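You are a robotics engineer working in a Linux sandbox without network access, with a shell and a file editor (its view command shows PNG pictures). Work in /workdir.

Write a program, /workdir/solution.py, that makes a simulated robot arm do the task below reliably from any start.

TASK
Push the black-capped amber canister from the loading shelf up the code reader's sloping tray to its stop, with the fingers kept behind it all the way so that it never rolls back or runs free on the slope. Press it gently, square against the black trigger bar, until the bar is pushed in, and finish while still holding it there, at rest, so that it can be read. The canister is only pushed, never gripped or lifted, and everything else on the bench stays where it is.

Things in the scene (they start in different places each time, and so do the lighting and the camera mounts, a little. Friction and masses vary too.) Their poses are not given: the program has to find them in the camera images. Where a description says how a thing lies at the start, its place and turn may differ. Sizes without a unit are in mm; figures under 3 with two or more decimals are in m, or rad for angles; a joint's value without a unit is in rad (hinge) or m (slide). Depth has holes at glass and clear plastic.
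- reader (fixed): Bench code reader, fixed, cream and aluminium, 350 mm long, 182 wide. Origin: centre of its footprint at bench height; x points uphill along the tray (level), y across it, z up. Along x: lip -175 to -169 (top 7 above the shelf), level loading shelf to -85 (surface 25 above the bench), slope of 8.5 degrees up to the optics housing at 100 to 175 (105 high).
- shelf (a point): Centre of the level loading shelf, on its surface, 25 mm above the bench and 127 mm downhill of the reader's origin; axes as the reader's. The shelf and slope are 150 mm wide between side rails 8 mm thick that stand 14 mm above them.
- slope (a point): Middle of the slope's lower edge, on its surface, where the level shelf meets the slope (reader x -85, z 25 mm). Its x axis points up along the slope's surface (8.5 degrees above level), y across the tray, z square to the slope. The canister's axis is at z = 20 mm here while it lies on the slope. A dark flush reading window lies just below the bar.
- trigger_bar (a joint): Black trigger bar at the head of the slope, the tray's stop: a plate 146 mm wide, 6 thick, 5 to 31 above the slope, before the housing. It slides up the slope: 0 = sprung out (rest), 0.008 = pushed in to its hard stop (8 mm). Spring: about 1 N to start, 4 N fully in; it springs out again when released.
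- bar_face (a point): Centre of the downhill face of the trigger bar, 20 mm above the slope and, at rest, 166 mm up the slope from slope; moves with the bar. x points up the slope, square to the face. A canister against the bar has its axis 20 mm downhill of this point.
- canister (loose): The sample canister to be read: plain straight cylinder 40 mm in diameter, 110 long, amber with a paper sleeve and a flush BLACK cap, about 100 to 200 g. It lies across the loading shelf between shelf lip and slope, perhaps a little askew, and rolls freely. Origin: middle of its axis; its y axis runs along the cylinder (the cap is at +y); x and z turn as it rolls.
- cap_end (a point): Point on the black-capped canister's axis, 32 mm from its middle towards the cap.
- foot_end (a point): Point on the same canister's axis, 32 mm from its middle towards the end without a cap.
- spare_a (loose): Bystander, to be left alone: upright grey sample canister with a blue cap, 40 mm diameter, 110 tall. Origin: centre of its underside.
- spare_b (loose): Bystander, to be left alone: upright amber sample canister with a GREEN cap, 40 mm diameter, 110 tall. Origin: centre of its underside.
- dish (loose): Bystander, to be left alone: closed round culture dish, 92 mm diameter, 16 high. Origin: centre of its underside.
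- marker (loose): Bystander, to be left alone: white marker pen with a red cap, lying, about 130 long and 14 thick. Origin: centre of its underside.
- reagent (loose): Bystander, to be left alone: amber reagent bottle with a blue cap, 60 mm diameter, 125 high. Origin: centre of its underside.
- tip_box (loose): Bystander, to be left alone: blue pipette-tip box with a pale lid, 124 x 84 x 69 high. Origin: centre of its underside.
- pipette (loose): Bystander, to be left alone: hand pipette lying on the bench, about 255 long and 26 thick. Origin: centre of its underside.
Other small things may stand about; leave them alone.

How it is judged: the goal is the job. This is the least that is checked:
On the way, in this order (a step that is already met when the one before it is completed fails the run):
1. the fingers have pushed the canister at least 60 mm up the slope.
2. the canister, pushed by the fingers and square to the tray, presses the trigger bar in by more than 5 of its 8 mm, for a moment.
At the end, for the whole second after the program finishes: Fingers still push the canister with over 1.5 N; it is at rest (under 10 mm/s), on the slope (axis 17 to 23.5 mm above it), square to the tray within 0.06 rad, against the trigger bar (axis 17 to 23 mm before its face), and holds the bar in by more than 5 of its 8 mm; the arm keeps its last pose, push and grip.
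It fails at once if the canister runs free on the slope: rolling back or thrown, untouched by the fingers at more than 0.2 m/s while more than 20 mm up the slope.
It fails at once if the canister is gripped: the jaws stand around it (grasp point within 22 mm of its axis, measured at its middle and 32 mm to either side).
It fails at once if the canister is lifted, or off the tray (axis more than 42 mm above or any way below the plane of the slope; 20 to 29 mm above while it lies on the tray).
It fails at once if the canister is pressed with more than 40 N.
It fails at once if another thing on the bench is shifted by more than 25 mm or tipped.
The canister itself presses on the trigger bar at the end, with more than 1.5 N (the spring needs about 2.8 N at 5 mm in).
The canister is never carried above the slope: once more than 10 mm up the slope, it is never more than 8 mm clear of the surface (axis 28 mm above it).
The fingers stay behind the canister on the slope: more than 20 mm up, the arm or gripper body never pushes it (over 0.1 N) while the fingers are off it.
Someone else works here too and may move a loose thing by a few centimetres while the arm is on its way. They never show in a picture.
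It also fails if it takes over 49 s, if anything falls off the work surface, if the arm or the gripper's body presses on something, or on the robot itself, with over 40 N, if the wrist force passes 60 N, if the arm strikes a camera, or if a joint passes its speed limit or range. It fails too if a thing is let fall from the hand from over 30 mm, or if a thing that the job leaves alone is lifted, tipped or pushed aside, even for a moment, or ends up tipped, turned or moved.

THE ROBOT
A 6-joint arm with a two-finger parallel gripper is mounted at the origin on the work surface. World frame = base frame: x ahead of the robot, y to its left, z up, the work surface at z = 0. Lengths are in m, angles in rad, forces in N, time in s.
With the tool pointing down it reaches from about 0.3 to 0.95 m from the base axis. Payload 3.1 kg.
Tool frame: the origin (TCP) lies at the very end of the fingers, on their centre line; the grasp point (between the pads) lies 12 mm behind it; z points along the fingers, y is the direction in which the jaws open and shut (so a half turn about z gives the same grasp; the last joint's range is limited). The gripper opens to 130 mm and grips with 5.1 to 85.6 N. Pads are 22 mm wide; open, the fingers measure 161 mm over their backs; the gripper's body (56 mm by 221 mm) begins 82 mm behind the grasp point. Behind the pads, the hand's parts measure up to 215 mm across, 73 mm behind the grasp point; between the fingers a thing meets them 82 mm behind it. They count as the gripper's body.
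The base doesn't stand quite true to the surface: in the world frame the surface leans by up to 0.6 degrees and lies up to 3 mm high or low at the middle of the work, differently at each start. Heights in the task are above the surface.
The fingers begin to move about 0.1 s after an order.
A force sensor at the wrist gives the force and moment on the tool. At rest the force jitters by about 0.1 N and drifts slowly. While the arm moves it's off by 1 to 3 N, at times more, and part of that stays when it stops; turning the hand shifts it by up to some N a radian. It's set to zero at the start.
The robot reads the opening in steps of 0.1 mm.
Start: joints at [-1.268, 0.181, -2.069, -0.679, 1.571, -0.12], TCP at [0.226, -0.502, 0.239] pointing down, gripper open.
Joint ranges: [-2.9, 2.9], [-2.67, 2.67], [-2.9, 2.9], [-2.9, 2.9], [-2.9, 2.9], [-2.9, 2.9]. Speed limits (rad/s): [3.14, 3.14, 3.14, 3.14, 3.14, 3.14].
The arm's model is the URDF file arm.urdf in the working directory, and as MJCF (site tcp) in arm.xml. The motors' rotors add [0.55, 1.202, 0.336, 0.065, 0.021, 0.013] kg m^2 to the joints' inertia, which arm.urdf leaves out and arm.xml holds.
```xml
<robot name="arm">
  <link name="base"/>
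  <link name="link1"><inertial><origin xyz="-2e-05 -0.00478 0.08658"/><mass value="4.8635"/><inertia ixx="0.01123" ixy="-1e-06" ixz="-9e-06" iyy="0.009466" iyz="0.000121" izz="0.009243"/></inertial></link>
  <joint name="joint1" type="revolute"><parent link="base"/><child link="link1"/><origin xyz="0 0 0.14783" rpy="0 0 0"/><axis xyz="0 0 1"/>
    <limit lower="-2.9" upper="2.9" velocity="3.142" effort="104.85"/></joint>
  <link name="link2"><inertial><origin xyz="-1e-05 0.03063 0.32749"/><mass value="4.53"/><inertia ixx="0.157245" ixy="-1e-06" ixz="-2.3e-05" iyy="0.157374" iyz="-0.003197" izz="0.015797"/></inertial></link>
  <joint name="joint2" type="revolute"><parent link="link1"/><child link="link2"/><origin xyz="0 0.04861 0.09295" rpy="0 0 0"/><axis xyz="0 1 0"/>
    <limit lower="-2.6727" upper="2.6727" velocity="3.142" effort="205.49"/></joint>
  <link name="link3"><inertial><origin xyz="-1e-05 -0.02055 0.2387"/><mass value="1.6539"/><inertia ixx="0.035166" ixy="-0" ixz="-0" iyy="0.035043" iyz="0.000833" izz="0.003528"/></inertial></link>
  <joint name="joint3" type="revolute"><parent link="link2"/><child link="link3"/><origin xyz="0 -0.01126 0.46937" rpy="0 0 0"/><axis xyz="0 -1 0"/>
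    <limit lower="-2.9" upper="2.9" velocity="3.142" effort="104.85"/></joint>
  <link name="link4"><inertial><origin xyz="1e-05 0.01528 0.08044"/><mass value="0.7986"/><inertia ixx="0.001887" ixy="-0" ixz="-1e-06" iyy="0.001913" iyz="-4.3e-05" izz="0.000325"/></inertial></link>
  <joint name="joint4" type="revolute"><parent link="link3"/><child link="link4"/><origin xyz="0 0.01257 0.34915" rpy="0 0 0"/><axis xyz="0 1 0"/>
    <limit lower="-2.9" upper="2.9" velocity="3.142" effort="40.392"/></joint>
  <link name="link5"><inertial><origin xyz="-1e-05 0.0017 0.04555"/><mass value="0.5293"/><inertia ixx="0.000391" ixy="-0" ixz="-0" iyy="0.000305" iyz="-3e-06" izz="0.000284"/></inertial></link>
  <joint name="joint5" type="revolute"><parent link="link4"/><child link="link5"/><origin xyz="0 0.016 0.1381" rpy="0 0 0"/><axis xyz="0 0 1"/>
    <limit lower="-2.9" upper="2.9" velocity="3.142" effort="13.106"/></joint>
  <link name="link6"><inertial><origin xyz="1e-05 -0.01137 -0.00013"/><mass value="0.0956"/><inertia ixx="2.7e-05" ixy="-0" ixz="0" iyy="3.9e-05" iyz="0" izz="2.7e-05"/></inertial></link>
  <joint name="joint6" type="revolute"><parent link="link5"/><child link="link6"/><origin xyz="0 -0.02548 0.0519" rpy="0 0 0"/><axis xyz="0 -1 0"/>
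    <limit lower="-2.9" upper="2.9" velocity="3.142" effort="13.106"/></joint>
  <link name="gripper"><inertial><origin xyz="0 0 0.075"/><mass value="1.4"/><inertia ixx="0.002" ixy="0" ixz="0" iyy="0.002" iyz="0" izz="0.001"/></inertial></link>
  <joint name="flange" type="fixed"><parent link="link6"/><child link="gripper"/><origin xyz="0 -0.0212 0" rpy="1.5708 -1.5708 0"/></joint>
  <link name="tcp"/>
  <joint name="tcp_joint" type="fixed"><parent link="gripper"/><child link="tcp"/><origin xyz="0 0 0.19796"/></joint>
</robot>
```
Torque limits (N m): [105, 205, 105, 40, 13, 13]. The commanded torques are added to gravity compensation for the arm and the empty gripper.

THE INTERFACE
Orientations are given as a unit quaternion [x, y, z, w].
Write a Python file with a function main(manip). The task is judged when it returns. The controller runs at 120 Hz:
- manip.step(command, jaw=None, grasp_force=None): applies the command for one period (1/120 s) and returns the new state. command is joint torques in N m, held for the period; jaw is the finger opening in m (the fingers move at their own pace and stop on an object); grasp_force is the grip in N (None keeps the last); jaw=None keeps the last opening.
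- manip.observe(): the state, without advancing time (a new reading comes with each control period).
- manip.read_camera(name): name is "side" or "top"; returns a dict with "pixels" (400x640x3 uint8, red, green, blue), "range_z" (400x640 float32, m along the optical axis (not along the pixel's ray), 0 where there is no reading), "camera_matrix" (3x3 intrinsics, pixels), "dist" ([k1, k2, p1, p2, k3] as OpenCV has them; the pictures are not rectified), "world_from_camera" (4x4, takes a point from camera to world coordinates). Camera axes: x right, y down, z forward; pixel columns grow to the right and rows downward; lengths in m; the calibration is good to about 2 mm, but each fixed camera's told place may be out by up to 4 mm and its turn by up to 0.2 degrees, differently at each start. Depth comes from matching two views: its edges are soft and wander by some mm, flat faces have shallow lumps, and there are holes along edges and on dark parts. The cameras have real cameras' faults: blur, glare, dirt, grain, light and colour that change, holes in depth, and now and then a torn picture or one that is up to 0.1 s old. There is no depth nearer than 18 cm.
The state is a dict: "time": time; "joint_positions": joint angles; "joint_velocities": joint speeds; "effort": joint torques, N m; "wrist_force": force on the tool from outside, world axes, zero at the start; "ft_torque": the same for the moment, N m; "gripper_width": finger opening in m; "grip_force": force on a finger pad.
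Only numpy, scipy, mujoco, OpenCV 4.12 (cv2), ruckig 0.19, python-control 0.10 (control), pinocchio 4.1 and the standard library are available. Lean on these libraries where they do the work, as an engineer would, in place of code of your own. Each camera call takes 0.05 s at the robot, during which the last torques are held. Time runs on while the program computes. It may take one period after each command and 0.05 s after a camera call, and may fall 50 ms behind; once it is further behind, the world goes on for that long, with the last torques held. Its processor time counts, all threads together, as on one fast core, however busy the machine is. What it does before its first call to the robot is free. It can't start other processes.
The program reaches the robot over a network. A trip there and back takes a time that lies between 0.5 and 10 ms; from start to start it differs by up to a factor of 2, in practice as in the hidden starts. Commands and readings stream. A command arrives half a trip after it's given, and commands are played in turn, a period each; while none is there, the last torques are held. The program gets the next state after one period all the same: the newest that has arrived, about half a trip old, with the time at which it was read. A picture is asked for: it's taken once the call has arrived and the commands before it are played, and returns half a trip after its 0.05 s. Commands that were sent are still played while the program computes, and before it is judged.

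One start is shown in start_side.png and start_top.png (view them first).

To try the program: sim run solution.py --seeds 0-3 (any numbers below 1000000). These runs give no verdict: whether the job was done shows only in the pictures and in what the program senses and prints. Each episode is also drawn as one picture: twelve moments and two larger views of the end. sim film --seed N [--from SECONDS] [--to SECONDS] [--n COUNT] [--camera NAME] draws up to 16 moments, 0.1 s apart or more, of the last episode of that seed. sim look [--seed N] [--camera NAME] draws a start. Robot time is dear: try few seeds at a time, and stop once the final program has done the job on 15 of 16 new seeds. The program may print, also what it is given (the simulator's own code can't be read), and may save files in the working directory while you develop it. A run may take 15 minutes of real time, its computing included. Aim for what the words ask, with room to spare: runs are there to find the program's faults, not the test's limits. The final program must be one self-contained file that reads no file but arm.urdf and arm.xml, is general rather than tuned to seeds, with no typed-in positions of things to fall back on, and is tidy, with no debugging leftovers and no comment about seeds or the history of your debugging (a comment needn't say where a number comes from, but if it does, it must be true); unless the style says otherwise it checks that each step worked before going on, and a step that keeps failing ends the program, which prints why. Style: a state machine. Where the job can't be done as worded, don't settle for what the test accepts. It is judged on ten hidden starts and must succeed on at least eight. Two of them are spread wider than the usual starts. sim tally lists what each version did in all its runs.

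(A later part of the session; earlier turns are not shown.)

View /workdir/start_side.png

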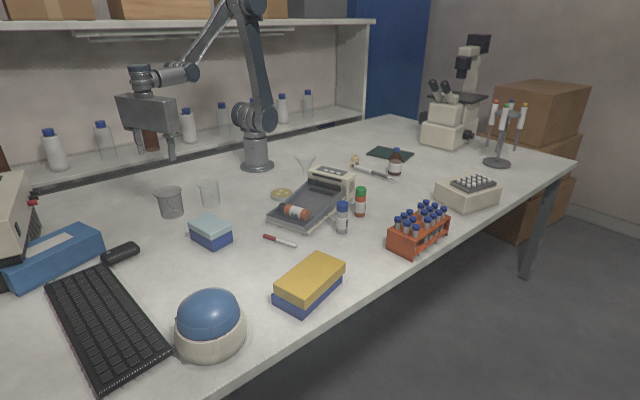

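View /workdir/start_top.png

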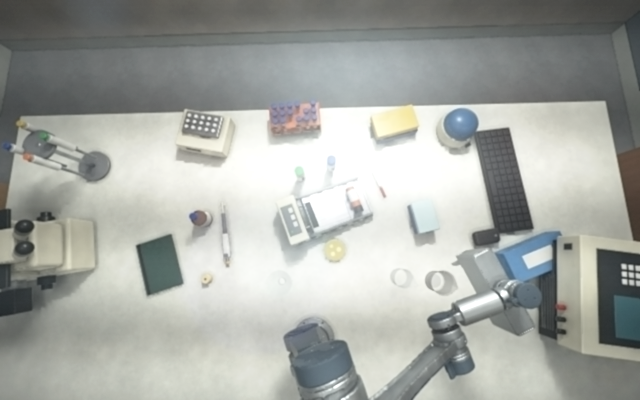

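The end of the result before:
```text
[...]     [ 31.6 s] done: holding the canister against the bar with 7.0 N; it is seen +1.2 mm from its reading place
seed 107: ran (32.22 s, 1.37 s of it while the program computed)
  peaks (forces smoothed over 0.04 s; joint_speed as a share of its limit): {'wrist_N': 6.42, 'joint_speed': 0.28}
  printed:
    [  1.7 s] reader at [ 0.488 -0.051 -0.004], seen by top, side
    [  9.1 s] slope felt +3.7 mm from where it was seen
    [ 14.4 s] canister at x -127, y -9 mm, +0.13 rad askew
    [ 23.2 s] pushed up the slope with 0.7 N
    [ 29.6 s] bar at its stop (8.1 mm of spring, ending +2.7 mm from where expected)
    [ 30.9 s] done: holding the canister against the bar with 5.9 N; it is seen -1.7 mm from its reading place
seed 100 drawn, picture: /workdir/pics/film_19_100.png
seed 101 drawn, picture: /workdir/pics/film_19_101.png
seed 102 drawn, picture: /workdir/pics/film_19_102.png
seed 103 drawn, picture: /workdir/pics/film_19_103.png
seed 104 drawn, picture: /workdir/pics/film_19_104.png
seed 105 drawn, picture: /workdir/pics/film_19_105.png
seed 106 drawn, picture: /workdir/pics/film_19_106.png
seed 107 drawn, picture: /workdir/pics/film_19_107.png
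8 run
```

```bash
cd /workdir; sim run solution.py --seeds 108-115 | grep -v drawn; cat > m.py <<'E'
import cv2,glob,numpy as np
for name,rng in (('o.png',range(100,108)),('o2.png',range(108,116))):
    t=[]
    for s in rng:
        im=cv2.imread(sorted(glob.glob(f'pics/film_*_{s}.png'))[-1])
        a=cv2.resize(im[830:990,830:1040],(483,368),interpolation=cv2.INTER_CUBIC); b=cv2.resize(im[810:970,180:390],(483,368),interpolation=cv2.INTER_CUBIC)
        cv2.putText(a,str(s),(5,25),0,.8,(0,0,255),2); t.append(np.vstack([a,b]))
    cv2.imwrite(name,np.vstack([np.hstack(t[:4]),np.hstack(t[4:])]))
E
python3 m.py
```

View /workdir/o.png

View /workdir/o2.png

```text
seed 108: ran (33.5 s, 1.41 s of it while the program computed)
  peaks (forces smoothed over 0.04 s; joint_speed as a share of its limit): {'wrist_N': 9.58, 'joint_speed': 0.32}
  printed:
    [  1.9 s] reader at [0.528 0.049 0.003], seen by top, side
    [ 10.4 s] slope felt +0.1 mm from where it was seen
    [ 15.5 s] canister at x -131, y -10 mm, +0.11 rad askew
    [ 24.3 s] pushed up the slope with 1.1 N
    [ 30.7 s] bar at its stop (8.3 mm of spring, ending +0.6 mm from where expected)
    [ 32.2 s] done: holding the canister against the bar with 7.8 N; it is hidden from the cameras
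seed 109: ran (34.44 s, 1.89 s of it while the program computed)
  peaks (forces smoothed over 0.04 s; joint_speed as a share of its limit): {'wrist_N': 7.82, 'joint_speed': 0.31}
  printed:
    [  1.8 s] reader at [0.576 0.005 0.005], seen by top, side
    [ 10.7 s] slope felt -2.5 mm from where it was seen
    [ 16.3 s] canister at x -125, y -11 mm, +0.02 rad askew
    [ 25.1 s] pushed up the slope with 1.1 N
    [ 31.9 s] bar at its stop (8.5 mm of spring, ending +2.8 mm from where expected)
    [ 33.1 s] done: holding the canister against the bar with 7.2 N; it is seen -0.3 mm from its reading place
seed 110: ran (32.6 s, 1.23 s of it while the program computed)
  peaks (forces smoothed over 0.04 s; joint_speed as a share of its limit): {'wrist_N': 6.89, 'joint_speed': 0.3}
  printed:
    [  1.9 s] reader at [ 0.514 -0.043 -0.001], seen by top, side
    [  9.9 s] slope felt +0.8 mm from where it was seen
    [ 14.9 s] canister at x -131, y 6 mm, +0.01 rad askew
    [ 23.7 s] pushed up the slope with 1.1 N
    [ 30.0 s] bar at its stop (8.2 mm of spring, ending +1.9 mm from where expected)
    [ 31.3 s] done: holding the canister against the bar with 6.8 N; it is seen -0.7 mm from its reading place
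seed 111: ran (32.82 s, 1.05 s of it while the program computed)
  peaks (forces smoothed over 0.04 s; joint_speed as a share of its limit): {'wrist_N': 6.69, 'joint_speed': 0.27}
  printed:
    [  1.5 s] reader at [ 0.586 -0.067  0.   ], seen by top, side
    [  9.5 s] slope felt +1.5 mm from where it was seen
    [ 14.6 s] canister at x -124, y -11 mm, +0.11 rad askew
    [ 23.5 s] pushed up the slope with 0.9 N
    [ 30.3 s] bar at its stop (8.3 mm of spring, ending +4.5 mm from where expected)
    [ 31.5 s] done: holding the canister against the bar with 6.3 N; it is seen -0.7 mm from its reading place
seed 112: ran (32.1 s, 0.94 s of it while the program computed)
  peaks (forces smoothed over 0.04 s; joint_speed as a share of its limit): {'wrist_N': 7.2, 'joint_speed': 0.35}
  printed:
    [  1.5 s] reader at [ 0.565  0.053 -0.001], seen by top, side
    [ 10.3 s] slope felt -1.5 mm from where it was seen
    [ 15.2 s] canister at x -135, y -1 mm, -0.04 rad askew
    [ 23.6 s] pushed up the slope with 1.0 N
    [ 29.3 s] bar at its stop (8.2 mm of spring, ending -1.6 mm from where expected)
    [ 30.8 s] done: holding the canister against the bar with 6.3 N; it is hidden from the cameras
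seed 113: ran (31.92 s, 1.02 s of it while the program computed)
  peaks (forces smoothed over 0.04 s; joint_speed as a share of its limit): {'wrist_N': 6.88, 'joint_speed': 0.29}
  printed:
    [  1.4 s] reader at [ 0.464 -0.121  0.004], seen by top, side
    [  9.6 s] slope felt -1.8 mm from where it was seen
    [ 14.8 s] canister at x -127, y 8 mm, -0.09 rad askew
    [ 23.6 s] pushed up the slope with 1.5 N
    [ 29.4 s] bar at its stop (8.3 mm of spring, ending +0.3 mm from where expected)
    [ 30.6 s] done: holding the canister against the bar with 6.8 N; it is seen -0.1 mm from its reading place
seed 114: ran (33.7 s, 1.81 s of it while the program computed)
  peaks (forces smoothed over 0.04 s; joint_speed as a share of its limit): {'wrist_N': 7.21, 'joint_speed': 0.31}
  printed:
    [  3.0 s] reader at [ 0.453  0.039 -0.001], seen by top, side
    [ 11.6 s] slope felt -1.4 mm from where it was seen
    [ 15.9 s] canister at x -125, y 1 mm, -0.04 rad askew
    [ 24.3 s] pushed up the slope with 1.4 N
    [ 30.9 s] bar at its stop (8.1 mm of spring, ending +3.0 mm from where expected)
    [ 32.4 s] done: holding the canister against the bar with 7.0 N; it is seen +2.1 mm from its reading place
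seed 115: ran (31.48 s, 0.39 s of it while the program computed)
  peaks (forces smoothed over 0.04 s; joint_speed as a share of its limit): {'wrist_N': 6.43, 'joint_speed': 0.25}
  printed:
    [  1.6 s] reader at [ 0.581 -0.073 -0.   ], seen by top, side
    [ 10.0 s] slope felt -0.8 mm from where it was seen
    [ 14.2 s] canister at x -134, y -13 mm, +0.01 rad askew
    [ 23.2 s] pushed up the slope with 0.8 N
    [ 28.9 s] bar at its stop (8.1 mm of spring, ending -0.1 mm from where expected)
    [ 30.2 s] done: holding the canister against the bar with 6.0 N; it is seen -0.4 mm from its reading place
8 run
```

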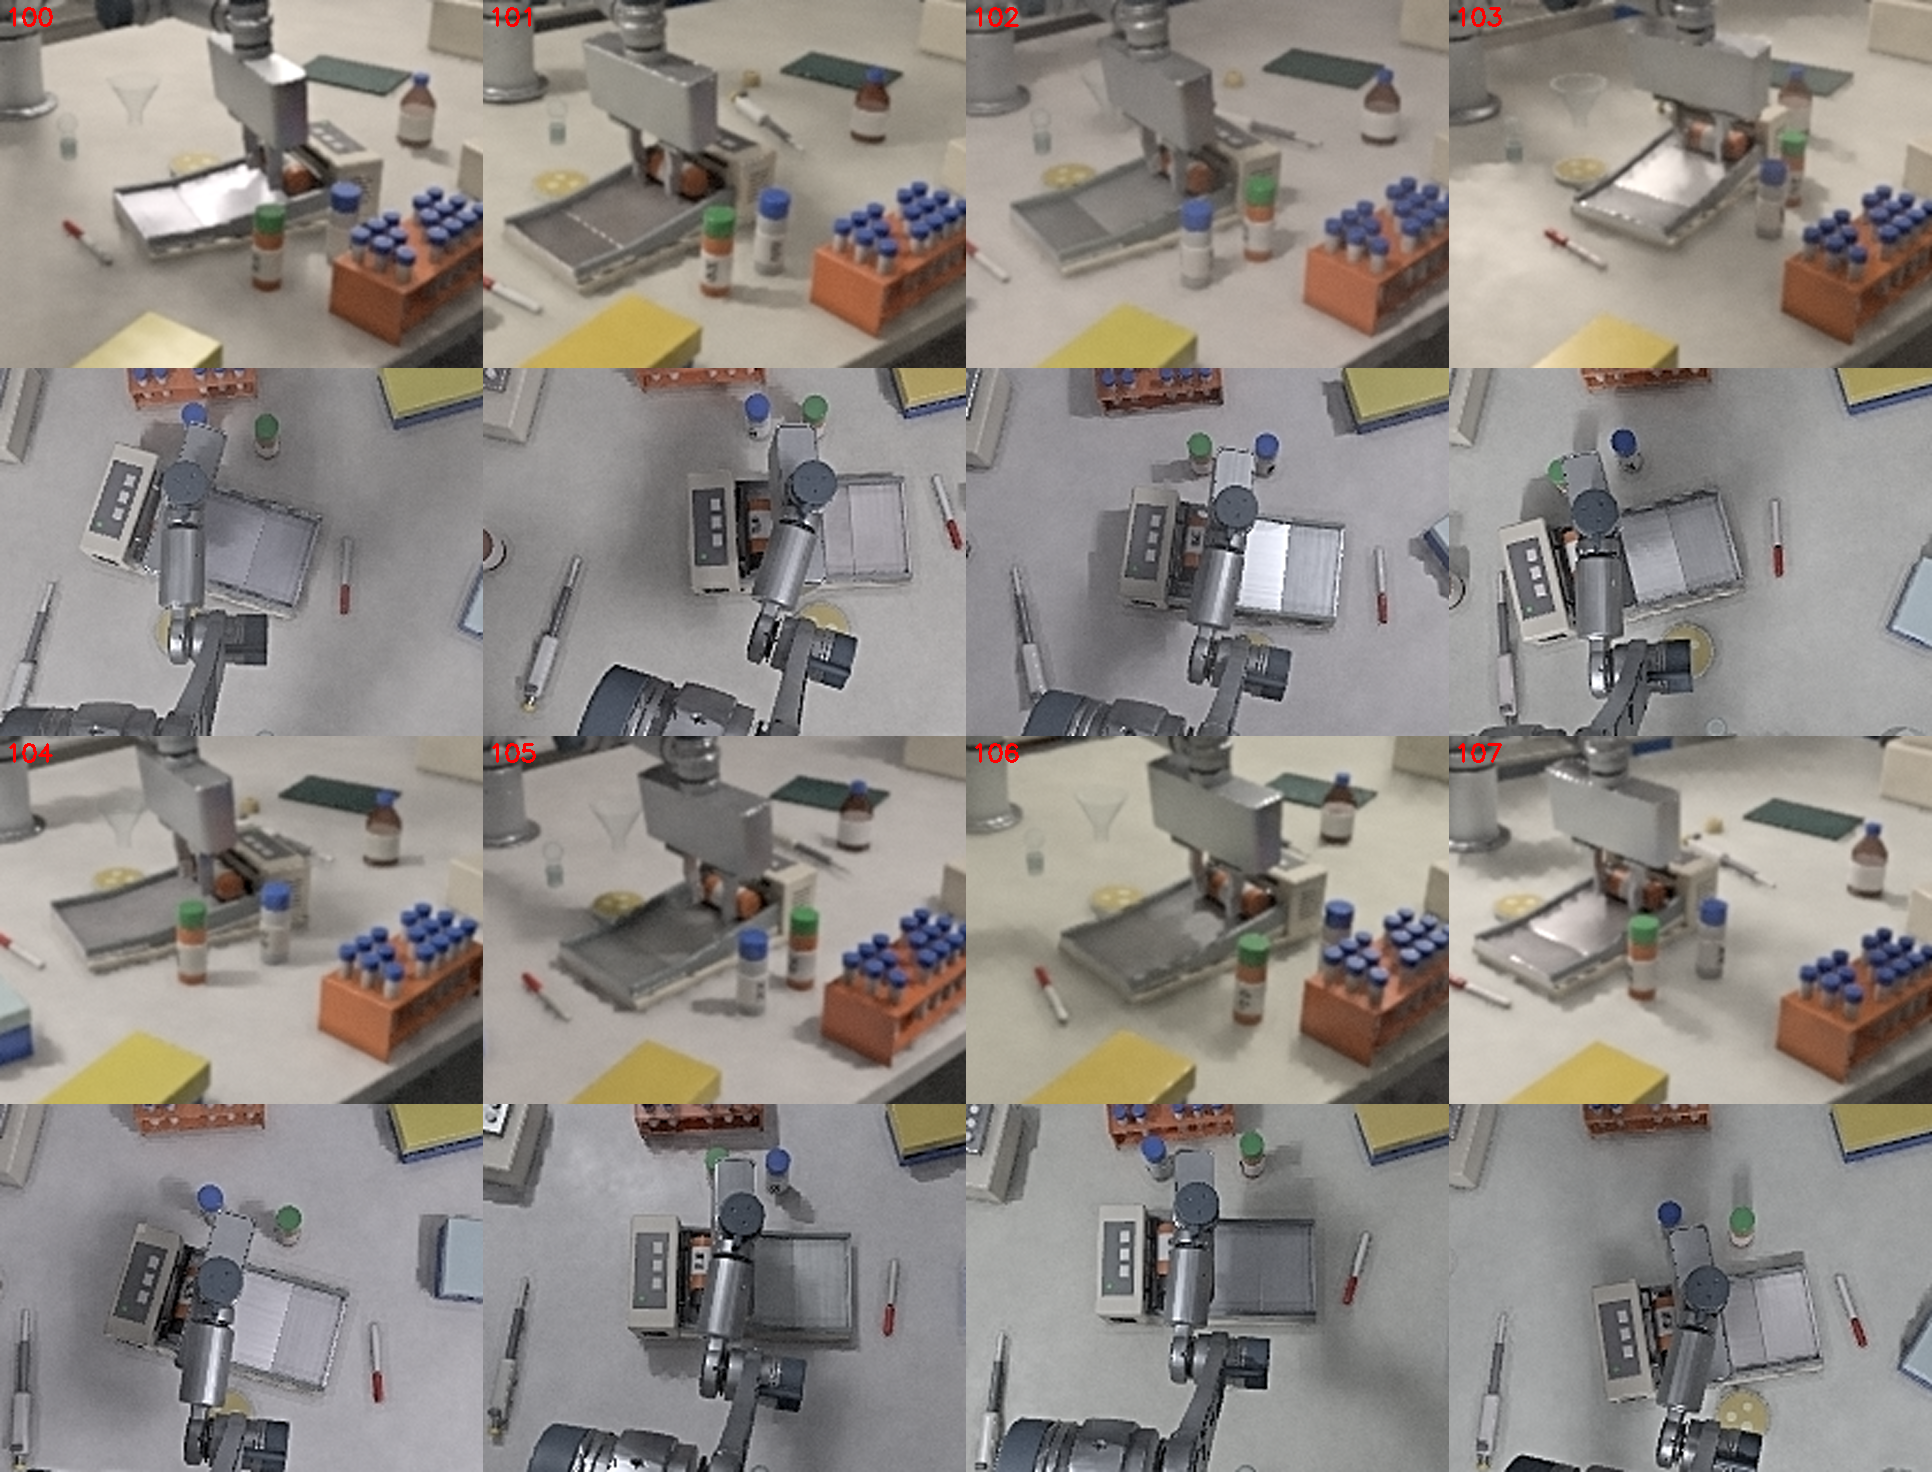

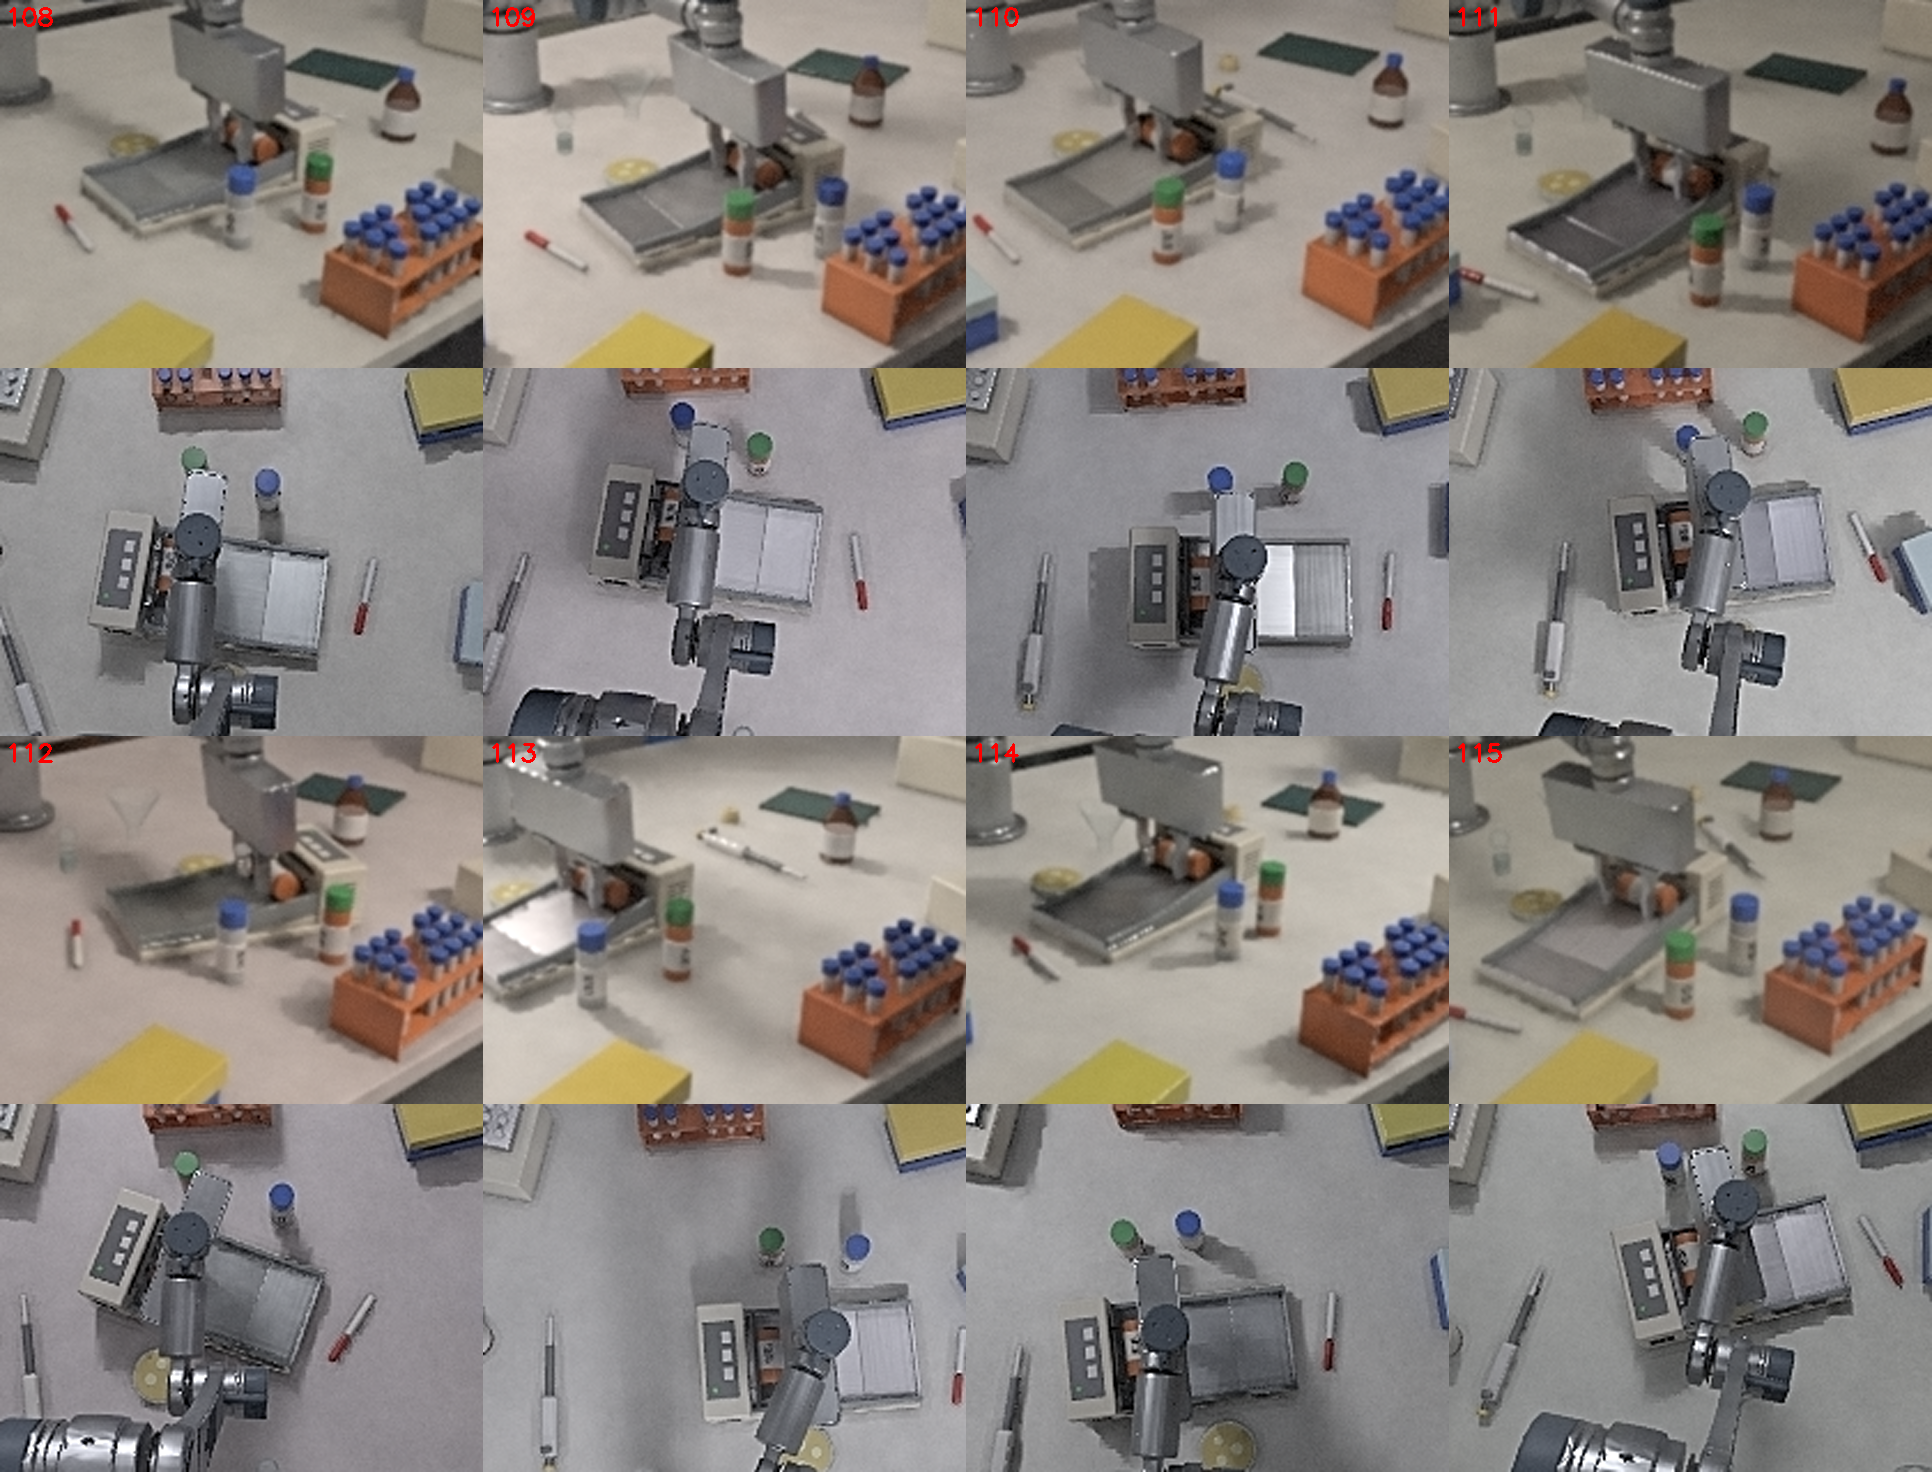

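```bash
cd /workdir; mkdir -p dev && mv grab.py v.py per.py t.py t2.py t3.py z.py bl.py pl.py pl2.py m.py edit*.py tail.py dev.py o.png o2.png data dev/; rm -rf __pycache__; sim tally | tail -20; ls
```

```text
version 1, grab.py: 4 runs, on seeds 0-3; peak wrist force 2 N, highest fall 0 mm, largest shift of a thing to be left alone 0 mm
version 2, dev.py: 1 runs, on seeds 0; peak wrist force 14 N, highest fall 0 mm, largest shift of a thing to be left alone 0 mm
version 3, dev.py: 1 runs, on seeds 1; peak wrist force 6 N, highest fall 0 mm, largest shift of a thing to be left alone 0 mm
version 4, dev.py: 4 runs, on seeds 2-5; peak wrist force 9 N, highest fall 0 mm, largest shift of a thing to be left alone 0 mm
version 5, dev.py: 1 runs, on seeds 6; peak wrist force 10 N, highest fall 0 mm, largest shift of a thing to be left alone 0 mm
version 6, solution.py as it stands: 16 runs, on seeds 100-115; peak wrist force 10 N, highest fall 0 mm, largest shift of a thing to be left alone 0 mm
arm.urdf
arm.xml
dev
pics
solution.py
start_side.png
start_top.png
```

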